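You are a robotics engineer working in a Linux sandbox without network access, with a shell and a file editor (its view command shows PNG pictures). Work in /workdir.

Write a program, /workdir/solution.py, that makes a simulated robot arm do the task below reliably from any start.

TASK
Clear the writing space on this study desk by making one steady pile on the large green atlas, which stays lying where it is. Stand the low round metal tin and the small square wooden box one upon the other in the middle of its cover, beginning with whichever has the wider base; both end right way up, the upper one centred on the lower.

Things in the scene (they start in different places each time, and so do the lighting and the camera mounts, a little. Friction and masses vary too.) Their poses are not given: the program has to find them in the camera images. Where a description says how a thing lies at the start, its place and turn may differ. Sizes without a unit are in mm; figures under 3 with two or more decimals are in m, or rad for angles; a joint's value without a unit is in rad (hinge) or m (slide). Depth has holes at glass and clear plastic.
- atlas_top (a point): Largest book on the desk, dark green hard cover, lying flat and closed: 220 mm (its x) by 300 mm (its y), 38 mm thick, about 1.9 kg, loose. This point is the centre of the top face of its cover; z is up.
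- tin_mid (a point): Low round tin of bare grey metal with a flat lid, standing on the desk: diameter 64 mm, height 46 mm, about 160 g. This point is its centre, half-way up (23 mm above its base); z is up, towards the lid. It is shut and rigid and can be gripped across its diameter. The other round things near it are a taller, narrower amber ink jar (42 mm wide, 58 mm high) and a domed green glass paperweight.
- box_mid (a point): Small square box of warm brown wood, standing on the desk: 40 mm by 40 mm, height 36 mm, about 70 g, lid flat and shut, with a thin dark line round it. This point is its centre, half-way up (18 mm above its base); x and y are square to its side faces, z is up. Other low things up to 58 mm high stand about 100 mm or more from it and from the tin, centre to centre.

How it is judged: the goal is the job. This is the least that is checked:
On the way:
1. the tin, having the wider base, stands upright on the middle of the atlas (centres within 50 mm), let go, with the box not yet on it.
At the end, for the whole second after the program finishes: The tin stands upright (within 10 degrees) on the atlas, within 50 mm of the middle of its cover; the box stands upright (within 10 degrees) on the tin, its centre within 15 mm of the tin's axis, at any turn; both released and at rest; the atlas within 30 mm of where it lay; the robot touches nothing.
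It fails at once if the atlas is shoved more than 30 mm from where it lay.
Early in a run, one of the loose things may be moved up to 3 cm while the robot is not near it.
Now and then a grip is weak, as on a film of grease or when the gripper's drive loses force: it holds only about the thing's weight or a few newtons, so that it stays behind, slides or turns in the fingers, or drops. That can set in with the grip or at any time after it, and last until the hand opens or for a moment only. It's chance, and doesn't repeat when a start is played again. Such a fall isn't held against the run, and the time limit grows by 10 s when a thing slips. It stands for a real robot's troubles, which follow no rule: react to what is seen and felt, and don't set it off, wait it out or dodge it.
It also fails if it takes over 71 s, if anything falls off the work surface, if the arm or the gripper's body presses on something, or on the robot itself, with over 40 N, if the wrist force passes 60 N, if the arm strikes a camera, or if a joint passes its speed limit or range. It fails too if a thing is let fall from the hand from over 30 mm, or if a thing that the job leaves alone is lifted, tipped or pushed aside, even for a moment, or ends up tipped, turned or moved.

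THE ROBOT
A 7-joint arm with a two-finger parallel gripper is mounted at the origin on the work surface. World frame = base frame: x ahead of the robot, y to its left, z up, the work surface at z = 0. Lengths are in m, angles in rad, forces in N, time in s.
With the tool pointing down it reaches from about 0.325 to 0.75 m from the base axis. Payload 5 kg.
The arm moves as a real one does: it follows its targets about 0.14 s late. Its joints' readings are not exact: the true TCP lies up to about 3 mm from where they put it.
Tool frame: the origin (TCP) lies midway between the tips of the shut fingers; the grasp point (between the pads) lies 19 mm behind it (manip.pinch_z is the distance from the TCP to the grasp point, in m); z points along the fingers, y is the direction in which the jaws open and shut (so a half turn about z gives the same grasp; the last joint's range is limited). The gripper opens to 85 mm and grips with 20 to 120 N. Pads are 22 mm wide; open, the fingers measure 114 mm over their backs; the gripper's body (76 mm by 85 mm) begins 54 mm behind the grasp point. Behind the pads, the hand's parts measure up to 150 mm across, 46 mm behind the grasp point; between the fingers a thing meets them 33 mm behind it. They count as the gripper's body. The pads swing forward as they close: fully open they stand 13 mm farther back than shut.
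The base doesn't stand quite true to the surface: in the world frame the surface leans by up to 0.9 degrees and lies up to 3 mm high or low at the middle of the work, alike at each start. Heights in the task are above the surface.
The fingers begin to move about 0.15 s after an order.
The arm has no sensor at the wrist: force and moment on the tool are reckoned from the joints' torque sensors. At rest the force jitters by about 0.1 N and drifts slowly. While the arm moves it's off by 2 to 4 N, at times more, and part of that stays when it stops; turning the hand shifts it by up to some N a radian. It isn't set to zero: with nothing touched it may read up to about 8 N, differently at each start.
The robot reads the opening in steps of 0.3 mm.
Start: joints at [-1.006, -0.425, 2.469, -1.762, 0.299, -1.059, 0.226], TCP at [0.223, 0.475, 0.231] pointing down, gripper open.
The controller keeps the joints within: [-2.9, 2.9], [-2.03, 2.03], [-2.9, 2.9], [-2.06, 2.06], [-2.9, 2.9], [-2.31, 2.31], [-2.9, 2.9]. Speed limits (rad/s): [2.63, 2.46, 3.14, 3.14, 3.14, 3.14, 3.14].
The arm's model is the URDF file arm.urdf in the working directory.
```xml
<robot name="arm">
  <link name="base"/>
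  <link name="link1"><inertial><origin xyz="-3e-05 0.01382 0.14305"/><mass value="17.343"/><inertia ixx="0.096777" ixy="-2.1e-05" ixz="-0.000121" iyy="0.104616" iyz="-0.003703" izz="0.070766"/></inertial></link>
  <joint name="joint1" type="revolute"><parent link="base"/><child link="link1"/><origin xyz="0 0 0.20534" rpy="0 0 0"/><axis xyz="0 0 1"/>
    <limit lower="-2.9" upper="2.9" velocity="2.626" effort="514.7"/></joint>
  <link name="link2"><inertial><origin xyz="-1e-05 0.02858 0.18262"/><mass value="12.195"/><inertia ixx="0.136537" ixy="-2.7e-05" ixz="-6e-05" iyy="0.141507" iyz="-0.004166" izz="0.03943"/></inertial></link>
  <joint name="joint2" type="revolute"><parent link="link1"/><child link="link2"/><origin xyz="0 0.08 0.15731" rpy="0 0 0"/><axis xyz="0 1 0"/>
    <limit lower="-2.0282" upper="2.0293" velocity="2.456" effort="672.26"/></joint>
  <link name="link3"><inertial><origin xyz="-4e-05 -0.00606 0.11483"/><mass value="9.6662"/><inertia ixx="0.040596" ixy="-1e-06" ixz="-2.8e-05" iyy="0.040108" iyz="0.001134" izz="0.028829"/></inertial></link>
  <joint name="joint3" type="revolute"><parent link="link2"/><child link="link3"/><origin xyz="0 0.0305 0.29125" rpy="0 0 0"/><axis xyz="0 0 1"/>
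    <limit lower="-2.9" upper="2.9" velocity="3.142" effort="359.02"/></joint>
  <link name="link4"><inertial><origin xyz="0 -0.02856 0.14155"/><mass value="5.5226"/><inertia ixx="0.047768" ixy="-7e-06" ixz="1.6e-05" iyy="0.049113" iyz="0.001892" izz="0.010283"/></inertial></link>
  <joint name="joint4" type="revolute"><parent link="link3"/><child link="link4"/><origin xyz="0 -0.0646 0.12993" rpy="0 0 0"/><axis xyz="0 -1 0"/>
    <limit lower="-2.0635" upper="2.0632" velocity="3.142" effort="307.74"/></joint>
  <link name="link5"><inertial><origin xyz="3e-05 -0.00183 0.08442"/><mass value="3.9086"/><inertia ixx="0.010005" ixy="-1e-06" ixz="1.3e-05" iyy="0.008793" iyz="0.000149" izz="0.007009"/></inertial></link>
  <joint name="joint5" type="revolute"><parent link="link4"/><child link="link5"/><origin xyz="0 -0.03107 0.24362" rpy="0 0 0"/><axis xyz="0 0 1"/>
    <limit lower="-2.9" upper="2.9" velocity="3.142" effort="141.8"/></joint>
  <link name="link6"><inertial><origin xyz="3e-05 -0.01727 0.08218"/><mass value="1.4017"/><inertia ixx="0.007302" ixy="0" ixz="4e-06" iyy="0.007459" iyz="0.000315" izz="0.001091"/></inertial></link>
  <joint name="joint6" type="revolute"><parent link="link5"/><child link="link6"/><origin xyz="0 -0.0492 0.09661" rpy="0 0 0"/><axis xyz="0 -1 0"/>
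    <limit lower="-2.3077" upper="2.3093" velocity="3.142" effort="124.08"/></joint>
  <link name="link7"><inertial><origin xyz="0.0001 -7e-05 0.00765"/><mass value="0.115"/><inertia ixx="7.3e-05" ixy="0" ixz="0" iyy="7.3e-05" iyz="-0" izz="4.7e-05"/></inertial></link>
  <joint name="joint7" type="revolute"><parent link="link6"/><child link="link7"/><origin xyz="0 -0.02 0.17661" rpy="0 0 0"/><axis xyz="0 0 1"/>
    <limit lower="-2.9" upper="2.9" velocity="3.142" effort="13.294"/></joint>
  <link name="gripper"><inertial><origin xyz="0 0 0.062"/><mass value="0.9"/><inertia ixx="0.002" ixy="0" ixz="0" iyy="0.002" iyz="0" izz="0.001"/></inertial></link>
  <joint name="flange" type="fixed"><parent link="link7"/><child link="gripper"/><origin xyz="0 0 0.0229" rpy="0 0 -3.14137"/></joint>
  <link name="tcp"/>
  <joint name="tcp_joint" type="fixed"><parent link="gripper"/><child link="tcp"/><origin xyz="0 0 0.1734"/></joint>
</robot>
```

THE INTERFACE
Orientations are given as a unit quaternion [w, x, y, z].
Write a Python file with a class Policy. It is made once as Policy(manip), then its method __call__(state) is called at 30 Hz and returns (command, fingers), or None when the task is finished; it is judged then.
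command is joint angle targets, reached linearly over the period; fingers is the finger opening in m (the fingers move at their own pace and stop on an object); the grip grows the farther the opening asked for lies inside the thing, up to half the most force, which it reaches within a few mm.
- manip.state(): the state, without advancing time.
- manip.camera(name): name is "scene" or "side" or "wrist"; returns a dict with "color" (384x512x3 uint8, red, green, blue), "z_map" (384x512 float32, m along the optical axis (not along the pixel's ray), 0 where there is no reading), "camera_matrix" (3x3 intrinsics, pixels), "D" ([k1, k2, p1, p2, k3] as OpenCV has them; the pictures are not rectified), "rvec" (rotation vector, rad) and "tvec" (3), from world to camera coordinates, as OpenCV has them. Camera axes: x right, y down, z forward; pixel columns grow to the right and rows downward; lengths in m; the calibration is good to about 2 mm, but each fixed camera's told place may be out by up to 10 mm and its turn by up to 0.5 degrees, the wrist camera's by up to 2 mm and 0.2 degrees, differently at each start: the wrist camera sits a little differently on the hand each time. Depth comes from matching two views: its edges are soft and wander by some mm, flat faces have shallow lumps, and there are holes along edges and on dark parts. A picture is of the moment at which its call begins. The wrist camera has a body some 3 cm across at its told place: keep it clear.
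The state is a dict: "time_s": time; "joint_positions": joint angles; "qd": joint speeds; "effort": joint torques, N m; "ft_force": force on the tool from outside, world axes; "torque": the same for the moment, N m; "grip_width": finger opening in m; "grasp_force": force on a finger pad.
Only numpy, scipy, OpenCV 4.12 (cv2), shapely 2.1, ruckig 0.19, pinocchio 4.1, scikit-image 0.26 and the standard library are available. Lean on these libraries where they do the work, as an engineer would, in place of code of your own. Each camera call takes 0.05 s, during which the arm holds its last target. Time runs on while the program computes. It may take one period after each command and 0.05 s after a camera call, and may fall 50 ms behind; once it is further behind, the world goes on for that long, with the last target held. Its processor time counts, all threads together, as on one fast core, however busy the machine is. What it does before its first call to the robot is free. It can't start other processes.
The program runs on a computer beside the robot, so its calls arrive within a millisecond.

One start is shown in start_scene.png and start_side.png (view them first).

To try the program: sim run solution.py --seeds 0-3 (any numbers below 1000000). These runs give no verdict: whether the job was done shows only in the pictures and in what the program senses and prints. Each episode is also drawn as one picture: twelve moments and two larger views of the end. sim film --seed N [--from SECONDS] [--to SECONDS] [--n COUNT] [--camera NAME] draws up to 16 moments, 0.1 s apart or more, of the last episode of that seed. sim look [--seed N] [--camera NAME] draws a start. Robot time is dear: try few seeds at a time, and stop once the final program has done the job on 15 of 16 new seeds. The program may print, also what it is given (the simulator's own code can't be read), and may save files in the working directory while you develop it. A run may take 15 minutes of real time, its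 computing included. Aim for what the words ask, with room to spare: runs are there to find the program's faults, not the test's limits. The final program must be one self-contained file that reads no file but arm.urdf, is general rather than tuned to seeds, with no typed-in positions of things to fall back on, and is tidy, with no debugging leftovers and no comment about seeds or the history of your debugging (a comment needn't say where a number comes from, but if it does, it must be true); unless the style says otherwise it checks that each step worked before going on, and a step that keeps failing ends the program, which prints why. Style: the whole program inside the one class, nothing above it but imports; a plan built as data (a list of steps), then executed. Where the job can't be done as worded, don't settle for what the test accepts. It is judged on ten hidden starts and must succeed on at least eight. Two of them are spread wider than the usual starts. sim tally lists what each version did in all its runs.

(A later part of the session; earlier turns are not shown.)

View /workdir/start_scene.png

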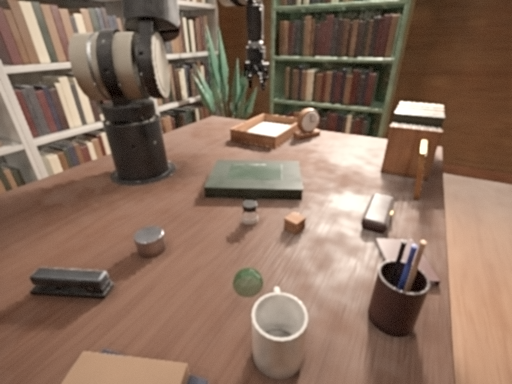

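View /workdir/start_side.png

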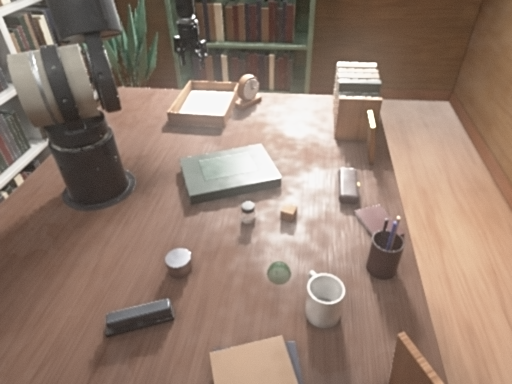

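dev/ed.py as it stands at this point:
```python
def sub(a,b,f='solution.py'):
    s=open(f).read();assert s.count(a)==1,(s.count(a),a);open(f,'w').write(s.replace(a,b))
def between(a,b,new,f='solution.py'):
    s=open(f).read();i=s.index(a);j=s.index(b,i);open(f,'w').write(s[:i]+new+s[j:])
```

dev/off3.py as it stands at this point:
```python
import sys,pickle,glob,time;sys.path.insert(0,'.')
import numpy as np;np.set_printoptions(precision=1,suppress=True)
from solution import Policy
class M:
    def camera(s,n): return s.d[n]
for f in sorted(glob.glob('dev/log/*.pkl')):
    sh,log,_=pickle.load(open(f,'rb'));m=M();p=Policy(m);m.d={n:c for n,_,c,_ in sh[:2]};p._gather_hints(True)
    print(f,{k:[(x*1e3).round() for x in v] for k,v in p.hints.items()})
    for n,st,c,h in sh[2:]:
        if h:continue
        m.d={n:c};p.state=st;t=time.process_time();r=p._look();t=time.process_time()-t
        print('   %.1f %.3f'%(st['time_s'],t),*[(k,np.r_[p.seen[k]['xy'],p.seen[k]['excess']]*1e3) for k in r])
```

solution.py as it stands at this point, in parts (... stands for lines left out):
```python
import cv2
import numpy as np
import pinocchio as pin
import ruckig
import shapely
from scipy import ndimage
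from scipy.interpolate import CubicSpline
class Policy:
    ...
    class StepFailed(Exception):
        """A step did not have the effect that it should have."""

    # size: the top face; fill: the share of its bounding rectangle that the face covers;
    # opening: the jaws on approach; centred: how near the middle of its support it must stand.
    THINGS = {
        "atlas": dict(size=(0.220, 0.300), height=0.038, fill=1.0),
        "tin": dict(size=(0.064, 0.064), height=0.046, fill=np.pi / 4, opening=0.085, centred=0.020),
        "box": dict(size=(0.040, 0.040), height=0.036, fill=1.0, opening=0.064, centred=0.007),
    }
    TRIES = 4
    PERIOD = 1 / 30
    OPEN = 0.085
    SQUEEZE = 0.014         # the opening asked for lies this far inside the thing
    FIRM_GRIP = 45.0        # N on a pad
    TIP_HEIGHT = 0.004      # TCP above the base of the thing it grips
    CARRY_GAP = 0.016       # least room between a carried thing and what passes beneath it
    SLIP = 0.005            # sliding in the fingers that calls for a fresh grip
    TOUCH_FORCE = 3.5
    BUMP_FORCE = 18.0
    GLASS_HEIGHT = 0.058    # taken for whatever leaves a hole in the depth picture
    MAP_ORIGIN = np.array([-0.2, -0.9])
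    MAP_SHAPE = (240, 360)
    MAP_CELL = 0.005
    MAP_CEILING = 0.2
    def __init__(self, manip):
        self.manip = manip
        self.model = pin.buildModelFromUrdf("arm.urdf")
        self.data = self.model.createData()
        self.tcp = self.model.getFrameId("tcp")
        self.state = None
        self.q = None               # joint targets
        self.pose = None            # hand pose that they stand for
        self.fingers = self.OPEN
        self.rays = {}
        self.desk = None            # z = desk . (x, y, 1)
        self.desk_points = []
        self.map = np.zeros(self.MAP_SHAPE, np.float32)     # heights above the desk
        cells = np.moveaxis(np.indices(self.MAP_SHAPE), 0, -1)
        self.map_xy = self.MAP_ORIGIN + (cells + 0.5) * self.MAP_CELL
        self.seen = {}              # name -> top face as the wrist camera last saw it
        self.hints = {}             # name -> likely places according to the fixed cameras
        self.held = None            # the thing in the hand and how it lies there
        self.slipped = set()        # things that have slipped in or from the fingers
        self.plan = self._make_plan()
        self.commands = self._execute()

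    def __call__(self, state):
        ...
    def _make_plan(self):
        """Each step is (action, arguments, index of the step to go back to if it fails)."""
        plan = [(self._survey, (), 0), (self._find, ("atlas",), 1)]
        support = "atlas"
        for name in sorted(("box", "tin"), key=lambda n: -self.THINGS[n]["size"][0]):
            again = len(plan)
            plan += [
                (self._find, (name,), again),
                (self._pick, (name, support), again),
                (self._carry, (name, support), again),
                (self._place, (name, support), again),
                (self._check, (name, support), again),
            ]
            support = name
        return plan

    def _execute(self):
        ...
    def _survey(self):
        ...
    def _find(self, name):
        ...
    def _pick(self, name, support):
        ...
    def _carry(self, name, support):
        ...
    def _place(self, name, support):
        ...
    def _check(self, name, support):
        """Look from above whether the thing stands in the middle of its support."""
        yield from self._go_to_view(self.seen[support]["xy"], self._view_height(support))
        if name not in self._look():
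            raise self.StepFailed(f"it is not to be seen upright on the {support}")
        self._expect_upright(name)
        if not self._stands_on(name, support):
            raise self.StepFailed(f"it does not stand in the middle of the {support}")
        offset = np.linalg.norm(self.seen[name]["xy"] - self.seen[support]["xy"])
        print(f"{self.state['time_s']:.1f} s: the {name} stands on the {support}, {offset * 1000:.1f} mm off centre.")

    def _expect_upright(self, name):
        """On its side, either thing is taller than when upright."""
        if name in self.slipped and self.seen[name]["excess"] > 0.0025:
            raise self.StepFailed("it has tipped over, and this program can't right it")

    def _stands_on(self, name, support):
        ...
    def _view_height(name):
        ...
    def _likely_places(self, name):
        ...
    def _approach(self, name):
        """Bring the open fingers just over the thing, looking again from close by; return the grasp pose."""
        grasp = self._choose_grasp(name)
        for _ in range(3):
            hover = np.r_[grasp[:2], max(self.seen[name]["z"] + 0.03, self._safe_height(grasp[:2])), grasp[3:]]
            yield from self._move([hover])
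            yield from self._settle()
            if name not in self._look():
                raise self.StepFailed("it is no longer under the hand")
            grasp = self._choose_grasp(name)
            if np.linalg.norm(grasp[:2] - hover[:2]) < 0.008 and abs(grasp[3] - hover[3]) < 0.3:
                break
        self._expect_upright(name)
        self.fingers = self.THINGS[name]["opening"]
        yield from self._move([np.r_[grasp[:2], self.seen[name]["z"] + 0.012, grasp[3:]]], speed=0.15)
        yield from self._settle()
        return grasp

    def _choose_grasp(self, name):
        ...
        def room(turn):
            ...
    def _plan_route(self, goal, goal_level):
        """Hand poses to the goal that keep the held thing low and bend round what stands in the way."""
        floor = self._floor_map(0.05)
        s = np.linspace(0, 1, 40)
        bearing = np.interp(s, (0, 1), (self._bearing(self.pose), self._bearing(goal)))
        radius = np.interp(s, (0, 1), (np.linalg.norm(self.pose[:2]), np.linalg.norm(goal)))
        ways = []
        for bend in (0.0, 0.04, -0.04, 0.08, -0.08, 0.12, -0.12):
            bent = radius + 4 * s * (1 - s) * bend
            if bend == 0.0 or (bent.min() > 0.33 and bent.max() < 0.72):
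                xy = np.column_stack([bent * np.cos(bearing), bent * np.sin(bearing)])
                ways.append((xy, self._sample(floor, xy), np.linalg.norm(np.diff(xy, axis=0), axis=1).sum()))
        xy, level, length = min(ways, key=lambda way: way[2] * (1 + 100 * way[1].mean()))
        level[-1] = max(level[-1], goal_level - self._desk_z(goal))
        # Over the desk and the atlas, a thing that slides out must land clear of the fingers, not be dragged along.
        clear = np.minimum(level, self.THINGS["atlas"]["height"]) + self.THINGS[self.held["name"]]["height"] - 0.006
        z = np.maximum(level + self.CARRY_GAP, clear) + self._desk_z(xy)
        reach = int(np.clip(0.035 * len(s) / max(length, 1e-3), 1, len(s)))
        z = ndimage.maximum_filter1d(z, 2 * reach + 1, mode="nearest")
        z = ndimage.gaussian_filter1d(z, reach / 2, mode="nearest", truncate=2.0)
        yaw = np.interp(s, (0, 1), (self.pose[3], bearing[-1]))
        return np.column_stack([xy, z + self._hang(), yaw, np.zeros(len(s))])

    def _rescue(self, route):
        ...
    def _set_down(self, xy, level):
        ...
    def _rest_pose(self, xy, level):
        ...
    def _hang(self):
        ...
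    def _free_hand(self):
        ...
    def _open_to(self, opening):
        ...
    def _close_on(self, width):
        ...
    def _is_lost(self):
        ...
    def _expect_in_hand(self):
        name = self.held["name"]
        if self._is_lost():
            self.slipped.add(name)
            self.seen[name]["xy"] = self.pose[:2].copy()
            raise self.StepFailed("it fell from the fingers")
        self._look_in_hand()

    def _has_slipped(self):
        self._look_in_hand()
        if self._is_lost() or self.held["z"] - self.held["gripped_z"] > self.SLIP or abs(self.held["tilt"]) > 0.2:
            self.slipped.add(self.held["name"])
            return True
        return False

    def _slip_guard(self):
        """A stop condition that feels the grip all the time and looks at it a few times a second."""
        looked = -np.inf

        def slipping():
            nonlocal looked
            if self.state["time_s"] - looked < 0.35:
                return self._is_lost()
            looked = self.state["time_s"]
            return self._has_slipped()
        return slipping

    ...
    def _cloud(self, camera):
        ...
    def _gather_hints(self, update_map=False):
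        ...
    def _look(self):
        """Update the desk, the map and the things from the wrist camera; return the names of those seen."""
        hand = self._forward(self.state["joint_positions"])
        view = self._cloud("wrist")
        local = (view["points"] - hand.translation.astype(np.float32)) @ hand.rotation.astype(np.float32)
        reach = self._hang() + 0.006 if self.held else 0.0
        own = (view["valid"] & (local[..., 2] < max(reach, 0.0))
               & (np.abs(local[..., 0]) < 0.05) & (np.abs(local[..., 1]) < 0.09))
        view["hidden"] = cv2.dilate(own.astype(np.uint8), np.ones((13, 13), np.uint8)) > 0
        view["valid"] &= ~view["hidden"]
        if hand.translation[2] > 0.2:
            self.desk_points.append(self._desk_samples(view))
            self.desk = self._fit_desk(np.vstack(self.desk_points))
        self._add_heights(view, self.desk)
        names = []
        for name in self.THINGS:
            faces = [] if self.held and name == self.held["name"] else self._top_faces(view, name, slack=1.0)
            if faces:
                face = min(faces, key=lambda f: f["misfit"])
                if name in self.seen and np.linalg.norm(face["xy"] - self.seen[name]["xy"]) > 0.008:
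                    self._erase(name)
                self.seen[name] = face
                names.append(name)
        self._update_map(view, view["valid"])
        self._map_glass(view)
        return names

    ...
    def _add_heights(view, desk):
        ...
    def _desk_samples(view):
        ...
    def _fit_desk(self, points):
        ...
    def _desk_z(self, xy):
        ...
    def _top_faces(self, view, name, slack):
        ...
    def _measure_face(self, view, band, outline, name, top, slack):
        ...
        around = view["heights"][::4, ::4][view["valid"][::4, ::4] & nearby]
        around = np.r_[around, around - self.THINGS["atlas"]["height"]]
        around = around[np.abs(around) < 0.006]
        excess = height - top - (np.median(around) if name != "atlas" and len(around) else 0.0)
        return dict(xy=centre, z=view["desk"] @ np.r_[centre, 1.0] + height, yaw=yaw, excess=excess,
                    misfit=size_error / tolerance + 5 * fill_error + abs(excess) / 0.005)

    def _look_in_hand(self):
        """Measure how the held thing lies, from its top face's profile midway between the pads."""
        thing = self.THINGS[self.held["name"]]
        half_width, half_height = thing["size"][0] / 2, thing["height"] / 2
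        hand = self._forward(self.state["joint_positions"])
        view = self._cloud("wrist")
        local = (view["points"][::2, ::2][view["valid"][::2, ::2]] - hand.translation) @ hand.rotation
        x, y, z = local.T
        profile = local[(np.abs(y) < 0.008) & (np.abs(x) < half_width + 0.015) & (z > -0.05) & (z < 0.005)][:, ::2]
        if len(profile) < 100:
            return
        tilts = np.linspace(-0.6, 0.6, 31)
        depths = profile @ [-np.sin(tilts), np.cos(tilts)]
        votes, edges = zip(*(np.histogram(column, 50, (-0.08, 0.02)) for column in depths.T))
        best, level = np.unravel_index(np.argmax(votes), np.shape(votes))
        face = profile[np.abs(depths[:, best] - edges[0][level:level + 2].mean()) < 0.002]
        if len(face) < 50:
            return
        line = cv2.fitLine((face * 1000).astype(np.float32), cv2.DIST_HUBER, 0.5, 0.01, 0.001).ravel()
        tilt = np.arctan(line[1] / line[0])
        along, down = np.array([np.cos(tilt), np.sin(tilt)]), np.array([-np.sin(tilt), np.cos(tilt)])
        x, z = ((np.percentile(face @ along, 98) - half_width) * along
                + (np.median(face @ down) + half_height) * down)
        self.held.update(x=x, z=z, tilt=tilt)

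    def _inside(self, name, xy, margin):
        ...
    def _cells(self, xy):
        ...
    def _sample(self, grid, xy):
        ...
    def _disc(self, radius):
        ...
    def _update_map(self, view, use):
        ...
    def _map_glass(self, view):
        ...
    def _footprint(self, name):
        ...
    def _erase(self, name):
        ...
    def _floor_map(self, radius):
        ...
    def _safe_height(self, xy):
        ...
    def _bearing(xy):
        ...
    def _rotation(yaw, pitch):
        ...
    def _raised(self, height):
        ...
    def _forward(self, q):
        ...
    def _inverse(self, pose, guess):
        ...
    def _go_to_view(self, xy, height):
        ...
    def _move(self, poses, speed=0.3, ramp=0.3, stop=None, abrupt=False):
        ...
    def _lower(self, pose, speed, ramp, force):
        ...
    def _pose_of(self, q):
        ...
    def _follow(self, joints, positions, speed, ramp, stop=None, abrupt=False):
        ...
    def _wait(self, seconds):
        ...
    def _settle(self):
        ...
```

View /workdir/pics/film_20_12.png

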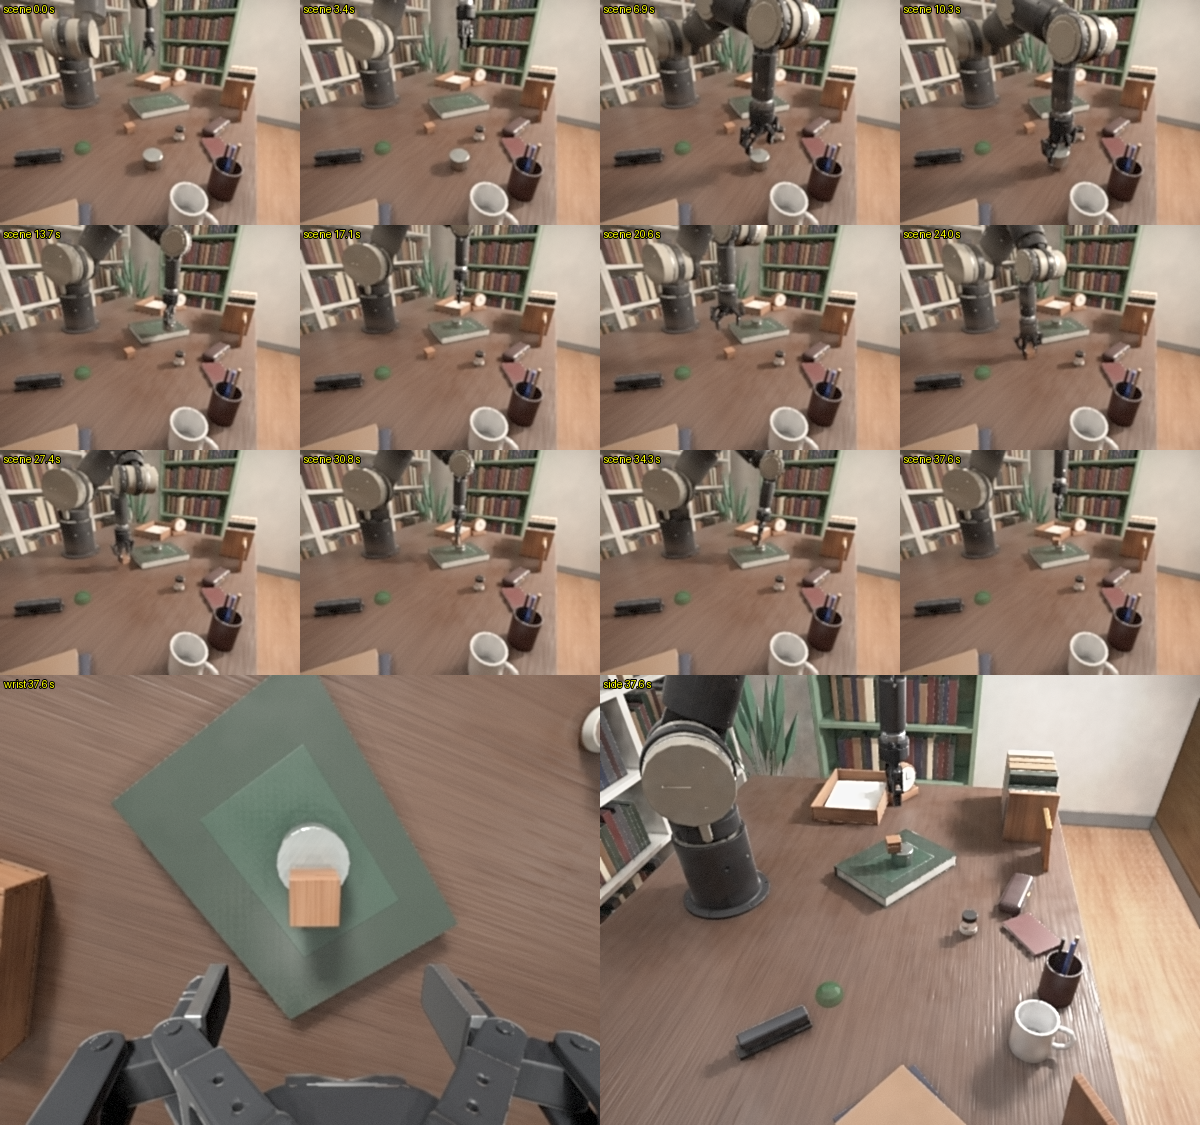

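```bash
cd /workdir; cat > /tmp/e.py <<'E'
import sys;sys.path.insert(0,'dev');from ed import *
sub('''        self.slipped = set()        # things that have slipped in or from the fingers
''','')
sub('if name in self.slipped and self.seen','if self.seen')
sub('''            self.slipped.add(name)
''','')
between('        if self._is_lost() or self.held["z"]','    def _slip_guard','''        return self._is_lost() or self.held["z"] - self.held["gripped_z"] > self.SLIP or abs(self.held["tilt"]) > 0.2

''')
between('        level[-1] = max(','        reach = int(','''        # A thing that slides down must come clear of the fingers before it lands, or it would be dragged along.
        drop = self.THINGS[self.held["name"]]["height"] - 0.006
        z = np.maximum(level + self.CARRY_GAP, np.minimum(level, self.THINGS["atlas"]["height"]) + drop)
        z += self._desk_z(xy)
        z[-1] = max(z[-1], goal_level + drop)
''')
sub('centred=0.020','centred=0.015')
sub('''        self._update_map(view, view["valid"])
        self._map_glass(view)
''','''        if "box" in names and "tin" in self.seen and "tin" not in names and self._measure_rim(view):
            names.append("tin")
        self._update_map(view, view["valid"])
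        self._map_glass(view)
''')
sub('''    def _look_in_hand(''','''    def _measure_rim(self, view):
        """Place the tin by what shows of its lid round the box that stands on it; return whether that worked."""
        box, radius = self.seen["box"], self.THINGS["tin"]["size"][0] / 2
        lid = box["z"] - self.THINGS["box"]["height"]
        if abs(lid - self.seen["tin"]["z"]) > 0.008:
            return False
        band = view["valid"] & (np.abs(view["points"][..., 2] - lid) < 0.005)
        band = cv2.morphologyEx(band.astype(np.uint8), cv2.MORPH_OPEN, np.ones((3, 3), np.uint8)) > 0
        xy = view["points"][band][:, :2]
        xy = xy[(np.linalg.norm(xy - box["xy"], axis=1) < 2 * radius) & ~self._inside("box", xy, 0.002)]
        if len(xy) < 50:
            return False
        centre, enclosing = cv2.minEnclosingCircle(xy * 1000)
        if abs(enclosing / 1000 - radius) > 0.005:
            return False
        self.seen["tin"]["xy"] = np.array(centre) / 1000
        return True

    def _look_in_hand(''')
sub('''        if name not in self._look():
            raise self.StepFailed(f"it is not to be seen upright on the {support}")
''','''        if not {name, support} <= set(self._look()):
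            raise self.StepFailed(f"it is not to be seen upright on the {support}")
''')
sub('''            support = name
        return plan
''','''            support = name
        return plan + [(self._check_base, (order[0],), len(plan))]
''')
sub('''        for name in sorted(("box", "tin"), key=lambda n: -self.THINGS[n]["size"][0]):
''','''        order = sorted(("box", "tin"), key=lambda name: -self.THINGS[name]["size"][0])
        for name in order:
''')
sub('''    def _expect_upright(''','''    def _check_base(self, name):
        """Make sure that piling has not pushed the lower thing off the middle of the atlas."""
        yield from self._settle()
        self._look()
        if np.linalg.norm(self.seen[name]["xy"] - self.seen["atlas"]["xy"]) > 2 * self.THINGS[name]["centred"]:
            raise self.StepFailed("it has been pushed off the middle of the atlas")

    def _expect_upright(''')
E
python3 /tmp/e.py; sed -i 's#dev/log/\*.pkl#dev/old/*.pkl#' dev/off3.py; python3 dev/off3.py | sed 's/array//g' | awk '$1>17' | grep atlas | grep -v pkl
rm dev/log/*; mk(){ (cat solution.py dev/wrap.py; echo "FAULTS=$1"; cat dev/fault.py) > dev/run.py; }
mk "{}"; cat >> dev/run.py <<'E'
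    def _set_down(s, xy, level):
        if s.held['name'] == 'box' and not hasattr(s, 'once'):
            s.once = 1; xy = xy + [-.014, .012]
            yield from s._move([np.r_[xy, s.pose[2:]]])
        yield from Logged._set_down(s, xy, level)
E
sim run dev/run.py --seeds 13; grep -v 'z -1[1267]' dev/log/live* | cut -c1-170
```

```text
   22.5 0.028 ('atlas', ([637.9, 277.7,  -0.3])) ('tin', ([638.7, 277. ,  -0.8])) ('box', ([584.2,  21.5,  -0.6]))
   46.6 0.032 ('atlas', ([638.7, 277. ,  -0.7])) ('box', ([639.9, 275.9,  -0.9])) ('tin', ([639. , 277.3,  -0.8]))
   19.9 0.028 ('atlas', ([540.1, 134.2,  -0.3])) ('tin', ([540.7, 134.3,  -0.4])) ('box', ([ 475.2, -194.3,   -0.5]))
   36.5 0.033 ('atlas', ([540.6, 133.9,  -0.4])) ('box', ([540.5, 133.2,  -0.8])) ('tin', ([540. , 133.7,  -0.4]))
   18.5 0.027 ('atlas', ([566.5, 172.5,  -0.2])) ('tin', ([566. , 171.7,  -0.1]))
   36.1 0.032 ('atlas', ([565.7, 172.3,  -0.6])) ('box', ([567.5, 171.5,  -0.8])) ('tin', ([565.8, 172.7,  -0.1]))
   21.5 0.029 ('atlas', ([485.2, 301.9,  -0.1])) ('tin', ([486. , 301.3,  -0.6]))
   40.2 0.033 ('atlas', ([484.1, 302.2,  -0.5])) ('box', ([487.8, 300. ,  -0.9])) ('tin', ([486.8, 301.3,  -0.6]))
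   17.9 0.032 ('atlas', ([661.4, 108.1,   0.1])) ('tin', ([662.5, 108.2,  -0.3])) ('box', ([ 467. , -268.4,   -0.5]))
   34.9 0.037 ('atlas', ([660.4, 108.9,  -0. ])) ('box', ([663.2, 106.9,  -0.3])) ('tin', ([662.9, 108.1,  -0.3]))
   18.3 0.029 ('atlas', ([522.2, 267.4,   0.1])) ('tin', ([523.7, 267. ,  -0.2]))
   36.5 0.038 ('atlas', ([522. , 267.3,   0.7])) ('box', ([524.8, 266.8,  -0. ])) ('tin', ([524.9, 266.8,  -0.2]))
   22.0 0.030 ('atlas', ([613.4, 315.6,   0.1])) ('tin', ([613.7, 315.9,  -0.5])) ('box', ([558.3, -75.7,  -0.3]))
   40.7 0.035 ('atlas', ([613.2, 316.3,  -0.4])) ('box', ([614.5, 314.8,  -0.4])) ('tin', ([614.5, 316. ,  -0.5]))
   20.7 0.033 ('atlas', ([523. , 266.9,   0. ])) ('tin', ([522.5, 267.3,  -0.4]))
   37.5 0.038 ('atlas', ([522.4, 267. ,   0.2])) ('box', ([523.7, 266.8,  -0.4])) ('tin', ([524.3, 268.1,  -0.4]))
seed 13: ran (54.88 s)
  peaks (forces smoothed over 0.04 s; joint_speed as a share of its limit): {'wrist_N': 13.8, 'joint_speed': 0.5}
  printed:
    21.1 s: the tin stands on the atlas, 2.1 mm off centre.
    40.0 s: check box failed: it does not stand in the middle of the tin.
    53.4 s: the box stands on the tin, 2.6 mm off centre.
    53.5 s: the pile stands.
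    log 19570133
seed 13 drawn, picture: /workdir/pics/film_21_13.png
1 run
2.60 look {'atlas': [511.3, 309.2, 43.1, 0.0]}
4.45 look {'tin': [636.7, -146.9, 47.3, -0.1], 'box': [599.8, -232.8, 36.4, -0.0]}
5.80 look {'tin': [637.0, -146.3, 47.1, -0.1]}
8.15 lower [ 0.637  -0.1463  0.0051  0.6469  0.    ] 0.06 False z 0.0051
15.00 look {}
17.08 lower [0.5116 0.3094 0.0523 0.5439 0.    ] 0.04 False z 0.0523
18.52 lower [0.5116 0.3094 0.0453 0.5439 0.    ] 0.0035 True z 0.0487
21.08 look {'atlas': [511.6, 309.8, 43.1, 0.0], 'tin': [513.0, 308.2, 89.0, -0.3]}
23.10 look {'box': [599.5, -232.5, 36.2, -0.3]}
24.45 look {'box': [598.0, -232.3, 36.2, -0.2]}
26.43 lower [ 0.598  -0.2323  0.0042 -0.7198  0.    ] 0.06 False z 0.0042
33.47 look {'tin': [513.2, 308.2, 88.8, -0.3]}
36.58 lower [0.4996 0.3205 0.0977 0.541  0.    ] 0.04 False z 0.0977
37.92 lower [0.4996 0.3205 0.0907 0.541  0.    ] 0.0035 True z 0.0945
39.95 look {'atlas': [511.5, 308.8, 42.7, -0.3], 'box': [500.9, 319.2, 124.3, -0.7], 'tin': [512.1, 308.7, 88.8, -0.3]}
40.13 look {'atlas': [511.3, 308.5, 42.7, -0.2], 'box': [501.4, 319.2, 124.4, -0.6], 'tin': [513.0, 308.7, 88.8, -0.3]}
41.22 look {'atlas': [511.3, 308.9, 42.7, -0.2], 'box': [500.1, 318.6, 124.4, -0.6], 'tin': [513.9, 308.1, 88.8, -0.3]}
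43.20 lower [0.5001 0.3186 0.0924 0.5482 0.    ] 0.06 False z 0.0924
46.97 look {'tin': [513.1, 308.3, 88.8, -0.3]}
49.82 lower [0.5128 0.3081 0.0974 0.5401 0.    ] 0.04 False z 0.0974
51.22 lower [0.5128 0.3081 0.0904 0.5401 0.    ] 0.0035 True z 0.0940
53.35 look {'atlas': [511.3, 309.0, 42.6, -0.2], 'box': [515.2, 307.3, 124.4, -0.5], 'tin': [514.3, 309.7, 88.8, -0.3]}
53.53 look {'atlas': [511.0, 309.0, 42.7, -0.2], 'box': [514.8, 307.7, 124.4, -0.5], 'tin': [513.7, 310.5, 88.8, -0.3]}
```

```bash
cd /workdir; cat > /tmp/e.py <<'E'
import sys;sys.path.insert(0,'dev');from ed import *
sub('''        if not {name, support} <= set(self._look()):
''','''        visible = self._look()
        if name not in visible or (support != "atlas" and support not in visible):
''')
E
python3 /tmp/e.py; sed -n 320,455p solution.py; awk 'length>122' solution.py; sim run solution.py --seeds 100-115
```

```text
        if spot != here:
            way = route[here::np.sign(spot - here)][:abs(spot - here) + 1].copy()
            way[:, 2] += max(self.held["z"] - self.held["gripped_z"], 0.0)
            yield from self._move(way[:1], speed=0.1)
            yield from self._move(way[1:], speed=0.15, stop=self._is_lost)
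        if landed or spot != end:
            yield from self._set_down(self.pose[:2], floor[spot])
            raise self.StepFailed("it slipped on the way")

    def _set_down(self, xy, level):
        """Lower the held thing, upright, on to the given spot until the arm feels it touch, and let go."""
        yield from self._settle()
        self._expect_in_hand()
        rest = self._rest_pose(xy, level)
        # Contact is stiff, so the last few millimetres are crept. The fingertips never go down to the level.
        lowest = level + 0.001 + 0.012 * abs(np.sin(rest[4]))
        start = np.r_[rest[:2], max(min(rest[2] + 0.003, self.pose[2]), lowest), rest[3:]]
        end = np.r_[rest[:2], max(start[2] - 0.007, lowest), rest[3:]]
        if not (yield from self._lower(start, 0.04, 0.6, self.BUMP_FORCE)):
            yield from self._settle()
            yield from self._lower(end, 0.0035, 0.15, self.TOUCH_FORCE)
        name = self.held["name"]
        self.seen[name].update(xy=np.array(xy), z=level + self.THINGS[name]["height"])
        yield from self._open_to(self.THINGS[name]["opening"])
        self.held = None

    def _rest_pose(self, xy, level):
        """The hand pose in which the held thing stands upright on the given spot."""
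        held = self.held
        pitch = float(np.clip(held["tilt"], -0.4, 0.4)) if abs(held["tilt"]) > 0.05 else 0.0
        centre = np.r_[xy, level + self.THINGS[held["name"]]["height"] / 2]
        position = centre - self._rotation(self.pose[3], pitch) @ [held["x"], 0.0, held["z"]]
        return np.r_[position, self.pose[3], pitch]

    def _hang(self):
        """How far the base of the held thing lies below the TCP."""
        return self.held["z"] + self.THINGS[self.held["name"]]["height"] / 2

    def _free_hand(self):
        """Stand down whatever is still held, open the fingers and draw them straight up."""
        if self.held and not self._is_lost():
            under = cv2.dilate(self.map, self._disc(self.THINGS[self.held["name"]]["size"][0] / 2))
            yield from self._set_down(self.pose[:2], self._sample(under, self.pose[:2]) + self._desk_z(self.pose[:2]))
        elif self.held:
            yield from self._open_to(self.THINGS[self.held["name"]]["opening"])
        elif self.state["grasp_force"] > 1.0:
            yield from self._open_to(min(self.state["grip_width"] + 0.02, self.OPEN))
        self.held = None
        if self.pose is not None and self.pose[2] < 0.18:
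            yield from self._move([self._raised(np.clip(0.19 - self.pose[2], 0.06, 0.09))], speed=0.2)
        self.fingers = self.OPEN

    def _open_to(self, opening):
        self.fingers = opening
        for _ in range(45):
            yield self.q, self.fingers
            if self.state["grip_width"] > opening - 0.003:
                return

    def _close_on(self, width):
        """Close gently. The pads swing forward as they close, so the hand rises to match."""
        self.fingers = width + 0.005
        yield from self._wait(0.2)
        self.pose = self._raised(0.004)
        openings = np.linspace(self.fingers, width - 0.007, 18)
        for self.q, self.fingers in zip(np.linspace(self.q, self._inverse(self.pose, self.q), 18), openings):
            yield self.q, self.fingers
        self.fingers = width - self.SQUEEZE
        yield from self._wait(0.2)

    def _is_lost(self):
        return self.state["grip_width"] < self.THINGS[self.held["name"]]["size"][0] - self.SQUEEZE / 2

    def _expect_in_hand(self):
        name = self.held["name"]
        if self._is_lost():
            self.seen[name]["xy"] = self.pose[:2].copy()
            raise self.StepFailed("it fell from the fingers")
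        self._look_in_hand()

    def _has_slipped(self):
        self._look_in_hand()
        return self._is_lost() or self.held["z"] - self.held["gripped_z"] > self.SLIP or abs(self.held["tilt"]) > 0.2

    def _slip_guard(self):
        """A stop condition that feels the grip all the time and looks at it a few times a second."""
        looked = -np.inf

        def slipping():
            nonlocal looked
            if self.state["time_s"] - looked < 0.35:
                return self._is_lost()
            looked = self.state["time_s"]
            return self._has_slipped()
        return slipping

    # ------------------------------------------------------------ perception

    def _cloud(self, camera):
        """One picture as world points, with the rays to them, where it has readings, and its viewpoint."""
        shot = self.manip.camera(camera)
        depth = cv2.medianBlur(np.asarray(shot["z_map"], np.float32), 3)
        if camera not in self.rays:
            pixels = np.indices(depth.shape, np.float32)[::-1].reshape(2, -1).T
            flat = cv2.undistortPoints(np.ascontiguousarray(pixels)[:, None],
                                       np.asarray(shot["camera_matrix"], float), np.asarray(shot["D"], float))
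            self.rays[camera] = np.dstack([flat.reshape(*depth.shape, 2), np.ones_like(depth)])
        rotation = cv2.Rodrigues(np.asarray(shot["rvec"], float))[0]
        eye = (-rotation.T @ np.ravel(shot["tvec"])).astype(np.float32)
        rays = cv2.transform(self.rays[camera], rotation.T)
        return dict(points=eye + rays * depth[..., None], rays=rays, valid=depth > 0, eye=eye)

    def _gather_hints(self, update_map=False):
        faces = {name: [] for name in self.THINGS}
        for camera in ("scene", "side"):
            view = self._cloud(camera)
            view["hidden"] = np.zeros_like(view["valid"])
            self._add_heights(view, self._fit_desk(self._desk_samples(view)))
            if update_map:
                self._update_map(view, view["valid"] & (view["heights"] < self.MAP_CEILING))
            for name in faces:
                faces[name] += self._top_faces(view, name, slack=2.5)
        for name, found in faces.items():
            self.hints[name] = []
            for face in sorted(found, key=lambda f: f["misfit"]):
                if all(np.linalg.norm(face["xy"] - other) > 0.06 for other in self.hints[name]):
                    self.hints[name].append(face["xy"])

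    def _look(self):
        """Update the desk, the map and the things from the wrist camera; return the names of those seen."""
        hand = self._forward(self.state["joint_positions"])
        view = self._cloud("wrist")
        local = (view["points"] - hand.translation.astype(np.float32)) @ hand.rotation.astype(np.float32)
        reach = self._hang() + 0.006 if self.held else 0.0
        own = (view["valid"] & (local[..., 2] < max(reach, 0.0))
               & (np.abs(local[..., 0]) < 0.05) & (np.abs(local[..., 1]) < 0.09))
seed 100: ran (42.72 s)
  peaks (forces smoothed over 0.04 s; joint_speed as a share of its limit): {'wrist_N': 9.04, 'joint_speed': 0.53}
  printed:
    21.4 s: the tin stands on the atlas, 1.8 mm off centre.
    41.0 s: the box stands on the tin, 0.9 mm off centre.
    41.4 s: the pile stands.
seed 101: ran (44.33 s)
  peaks (forces smoothed over 0.04 s; joint_speed as a share of its limit): {'wrist_N': 8.24, 'joint_speed': 0.53}
  printed:
    23.8 s: the tin stands on the atlas, 0.6 mm off centre.
    42.7 s: the box stands on the tin, 0.7 mm off centre.
    43.0 s: the pile stands.
seed 102: ran (40.7 s)
  peaks (forces smoothed over 0.04 s; joint_speed as a share of its limit): {'wrist_N': 12.56, 'joint_speed': 0.5}
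  printed:
    20.1 s: the tin stands on the atlas, 0.7 mm off centre.
    39.2 s: the box stands on the tin, 0.3 mm off centre.
    39.4 s: the pile stands.
seed 103: ran (42.72 s)
  peaks (forces smoothed over 0.04 s; joint_speed as a share of its limit): {'wrist_N': 11.54, 'joint_speed': 0.5}
  printed:
    22.3 s: the tin stands on the atlas, 2.1 mm off centre.
    41.2 s: the box stands on the tin, 1.3 mm off centre.
    41.4 s: the pile stands.
seed 104: ran (43.03 s)
  peaks (forces smoothed over 0.04 s; joint_speed as a share of its limit): {'wrist_N': 10.76, 'joint_speed': 0.5}
  printed:
    20.8 s: the tin stands on the atlas, 1.6 mm off centre.
    41.5 s: the box stands on the tin, 1.4 mm off centre.
    41.7 s: the pile stands.
seed 105: ran (41.73 s)
  peaks (forces smoothed over 0.04 s; joint_speed as a share of its limit): {'wrist_N': 13.79, 'joint_speed': 0.5}
  printed:
    20.4 s: the tin stands on the atlas, 1.8 mm off centre.
    40.2 s: the box stands on the tin, 3.0 mm off centre.
    40.4 s: the pile stands.
seed 106: ran (45.97 s)
  peaks (forces smoothed over 0.04 s; joint_speed as a share of its limit): {'wrist_N': 12.62, 'joint_speed': 0.5}
  printed:
    23.9 s: the tin stands on the atlas, 1.6 mm off centre.
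    30.3 s: the grip on the box is weak (22 N).
    44.4 s: the box stands on the tin, 1.0 mm off centre.
    44.6 s: the pile stands.
seed 107: ran (42.18 s)
  peaks (forces smoothed over 0.04 s; joint_speed as a share of its limit): {'wrist_N': 12.8, 'joint_speed': 0.5}
  printed:
    22.6 s: the tin stands on the atlas, 2.1 mm off centre.
    40.6 s: the box stands on the tin, 1.3 mm off centre.
    40.8 s: the pile stands.
seed 108: ran (41.93 s)
  peaks (forces smoothed over 0.04 s; joint_speed as a share of its limit): {'wrist_N': 12.3, 'joint_speed': 0.5}
  printed:
    9.7 s: the grip on the tin is weak (16 N).
    22.7 s: the tin stands on the atlas, 1.9 mm off centre.
    40.4 s: the box stands on the tin, 2.6 mm off centre.
    40.6 s: the pile stands.
seed 109: ran (47.3 s)
  peaks (forces smoothed over 0.04 s; joint_speed as a share of its limit): {'wrist_N': 10.8, 'joint_speed': 0.5}
  printed:
    9.1 s: the grip on the tin is weak (24 N).
    23.8 s: check tin failed: it is not to be seen upright on the atlas.
    26.2 s: the tin stands on the atlas, 4.0 mm off centre.
    45.8 s: the box stands on the tin, 1.8 mm off centre.
    46.0 s: the pile stands.
seed 110: ran (41.62 s)
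  peaks (forces smoothed over 0.04 s; joint_speed as a share of its limit): {'wrist_N': 10.88, 'joint_speed': 0.5}
  printed:
    22.6 s: the tin stands on the atlas, 1.5 mm off centre.
    40.0 s: the box stands on the tin, 0.5 mm off centre.
    40.3 s: the pile stands.
seed 111: ran (41.17 s)
  peaks (forces smoothed over 0.04 s; joint_speed as a share of its limit): {'wrist_N': 10.34, 'joint_speed': 0.5}
  printed:
    21.1 s: the tin stands on the atlas, 1.7 mm off centre.
    39.6 s: the box stands on the tin, 1.6 mm off centre.
    39.8 s: the pile stands.
seed 112: ran (40.62 s)
  peaks (forces smoothed over 0.04 s; joint_speed as a share of its limit): {'wrist_N': 18.88, 'joint_speed': 0.5}
  printed:
    20.2 s: the tin stands on the atlas, 3.1 mm off centre.
    39.0 s: the box stands on the tin, 2.2 mm off centre.
    39.3 s: the pile stands.
seed 113: ran (39.58 s)
  peaks (forces smoothed over 0.04 s; joint_speed as a share of its limit): {'wrist_N': 14.5, 'joint_speed': 0.5}
  printed:
    21.4 s: the tin stands on the atlas, 1.4 mm off centre.
    38.0 s: the box stands on the tin, 0.9 mm off centre.
    38.2 s: the pile stands.
seed 114: ran (40.75 s)
  peaks (forces smoothed over 0.04 s; joint_speed as a share of its limit): {'wrist_N': 15.2, 'joint_speed': 0.5}
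  printed:
    20.3 s: the tin stands on the atlas, 2.1 mm off centre.
    26.6 s: the grip on the box is weak (9 N).
    39.1 s: the box stands on the tin, 0.6 mm off centre.
    39.4 s: the pile stands.
seed 115: ran (43.13 s)
  peaks (forces smoothed over 0.04 s; joint_speed as a share of its limit): {'wrist_N': 9.85, 'joint_speed': 0.53}
  printed:
    21.2 s: the tin stands on the atlas, 2.7 mm off centre.
    41.5 s: the box stands on the tin, 0.5 mm off centre.
    41.8 s: the pile stands.
seed 100 drawn, picture: /workdir/pics/film_37_100.png
seed 101 drawn, picture: /workdir/pics/film_37_101.png
seed 102 drawn, picture: /workdir/pics/film_37_102.png
seed 103 drawn, picture: /workdir/pics/film_37_103.png
seed 104 drawn, picture: /workdir/pics/film_37_104.png
seed 105 drawn, picture: /workdir/pics/film_37_105.png
seed 106 drawn, picture: /workdir/pics/film_37_106.png
seed 107 drawn, picture: /workdir/pics/film_37_107.png
seed 108 drawn, picture: /workdir/pics/film_37_108.png
seed 109 drawn, picture: /workdir/pics/film_37_109.png
seed 110 drawn, picture: /workdir/pics/film_37_110.png
seed 111 drawn, picture: /workdir/pics/film_37_111.png
seed 112 drawn, picture: /workdir/pics/film_37_112.png
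seed 113 drawn, picture: /workdir/pics/film_37_113.png
seed 114 drawn, picture: /workdir/pics/film_37_114.png
seed 115 drawn, picture: /workdir/pics/film_37_115.png
16 run
```

```bash
cd /workdir; sim tally | tail -4; python3 -c "
import cv2,numpy as np
I=[cv2.resize(cv2.imread(f'pics/film_37_{s}.png')[675:],(640,240),interpolation=cv2.INTER_AREA) for s in range(100,116)]
I+=[I[0]*0]*2
cv2.imwrite('m.png',np.vstack([np.hstack(I[i:i+3]) for i in range(0,18,3)]))"; sim film --seed 109 --from 23.7 --to 26.2 --n 4 --camera wrist
```

View /workdir/m.png

```text
version 8, dev/run.py: 1 runs, on seeds 11; peak wrist force 16 N, highest fall 31 mm, largest shift of a thing to be left alone 0 mm
version 9, dev/run.py: 1 runs, on seeds 12; peak wrist force 32 N, highest fall 17 mm, largest shift of a thing to be left alone 0 mm
version 10, dev/run.py: 1 runs, on seeds 13; peak wrist force 14 N, highest fall 0 mm, largest shift of a thing to be left alone 0 mm
version 11, solution.py as it stands: 16 runs, on seeds 100-115; peak wrist force 19 N, highest fall 0 mm, largest shift of a thing to be left alone 0 mm
picture: /workdir/pics/part_1_109.png
```

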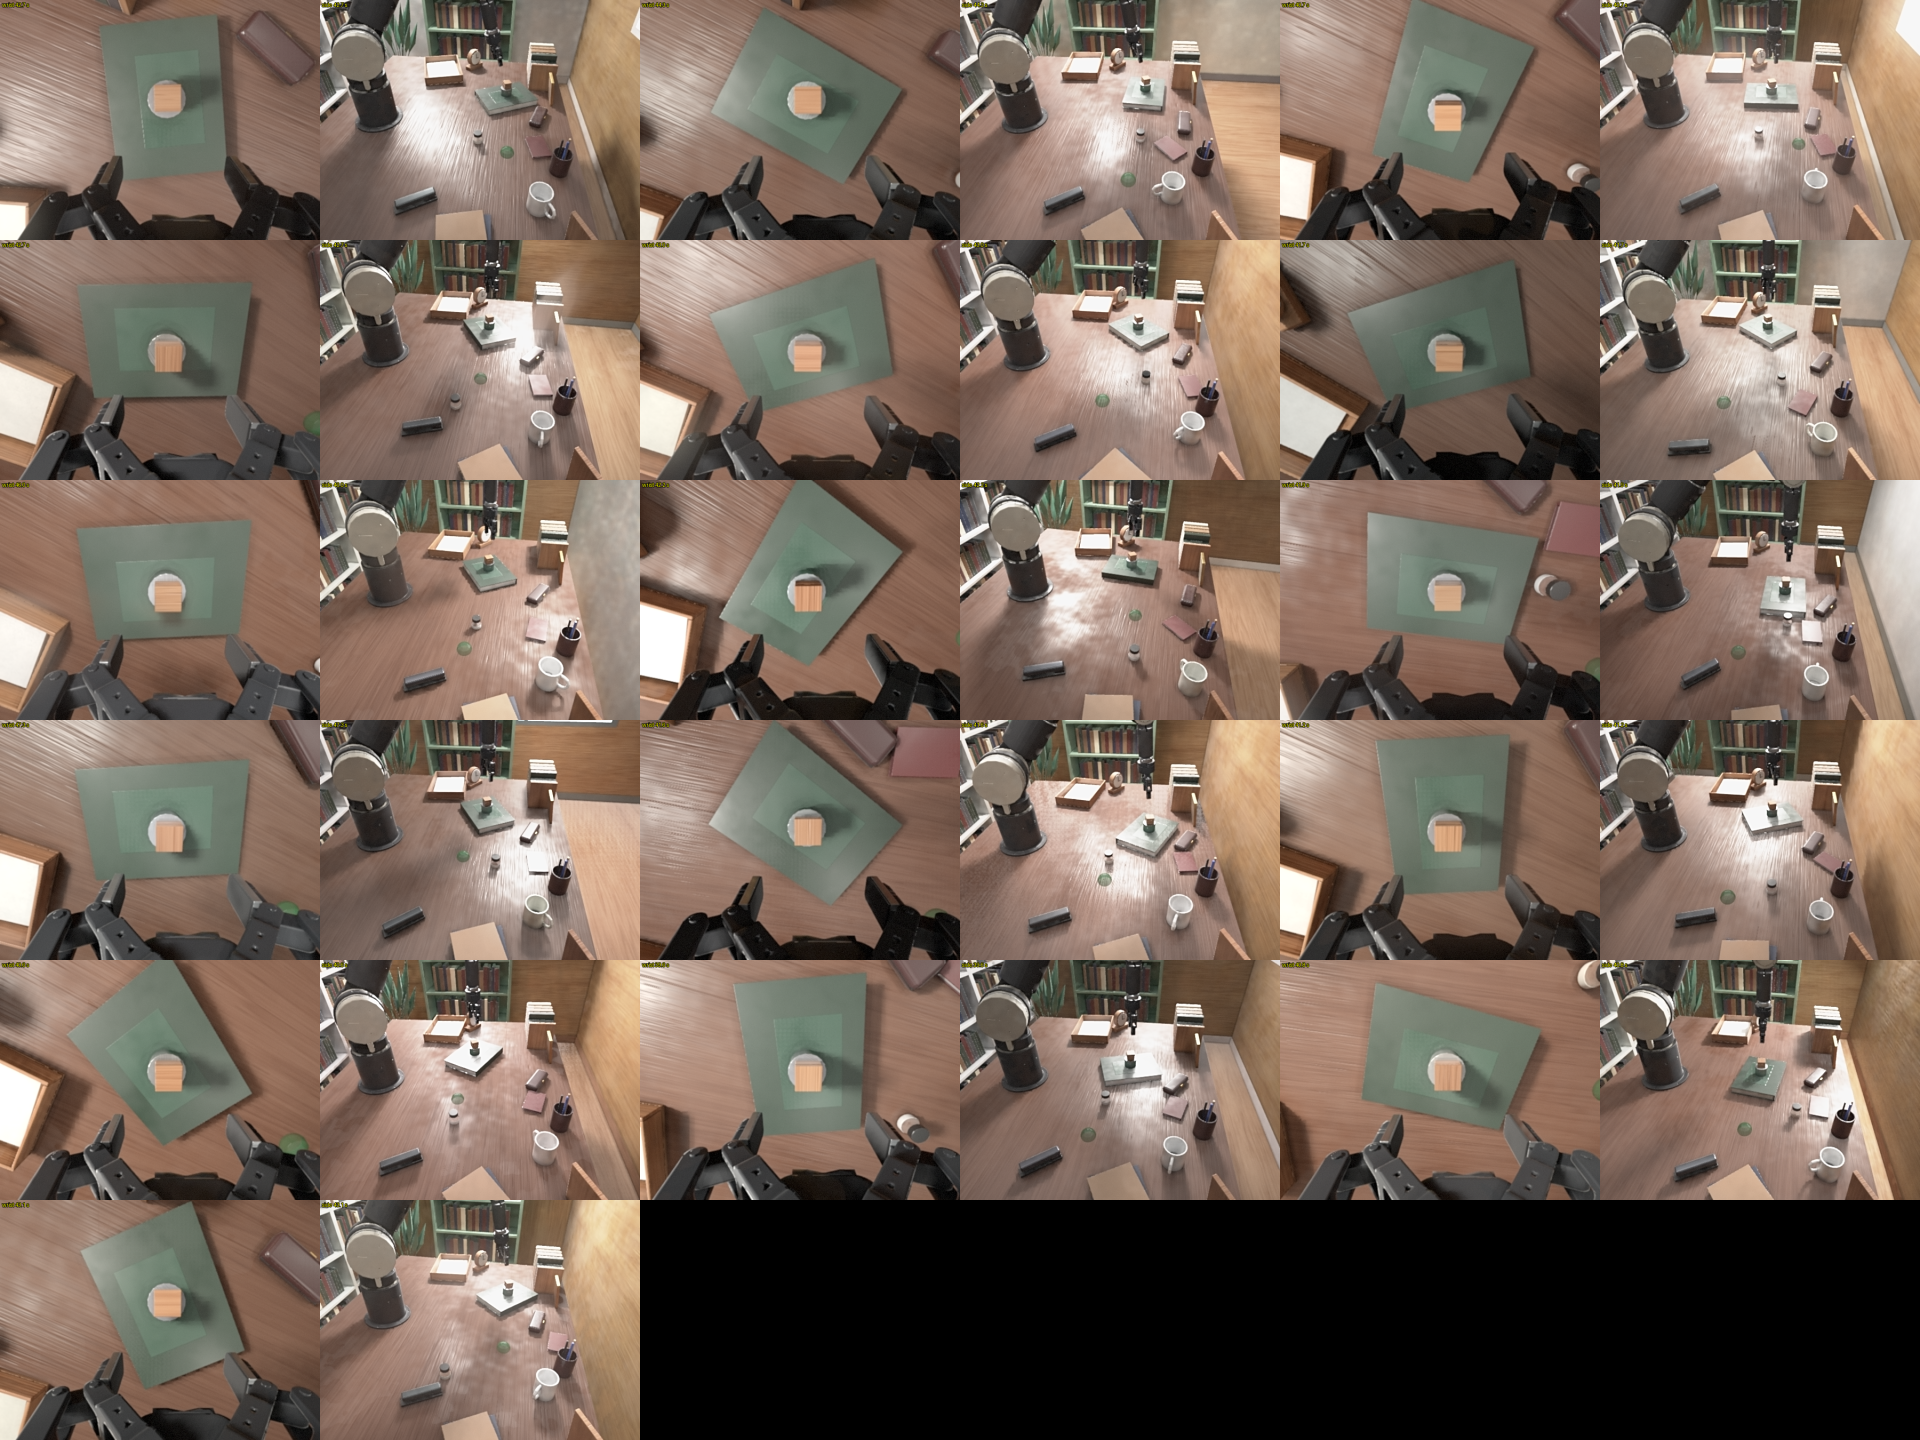

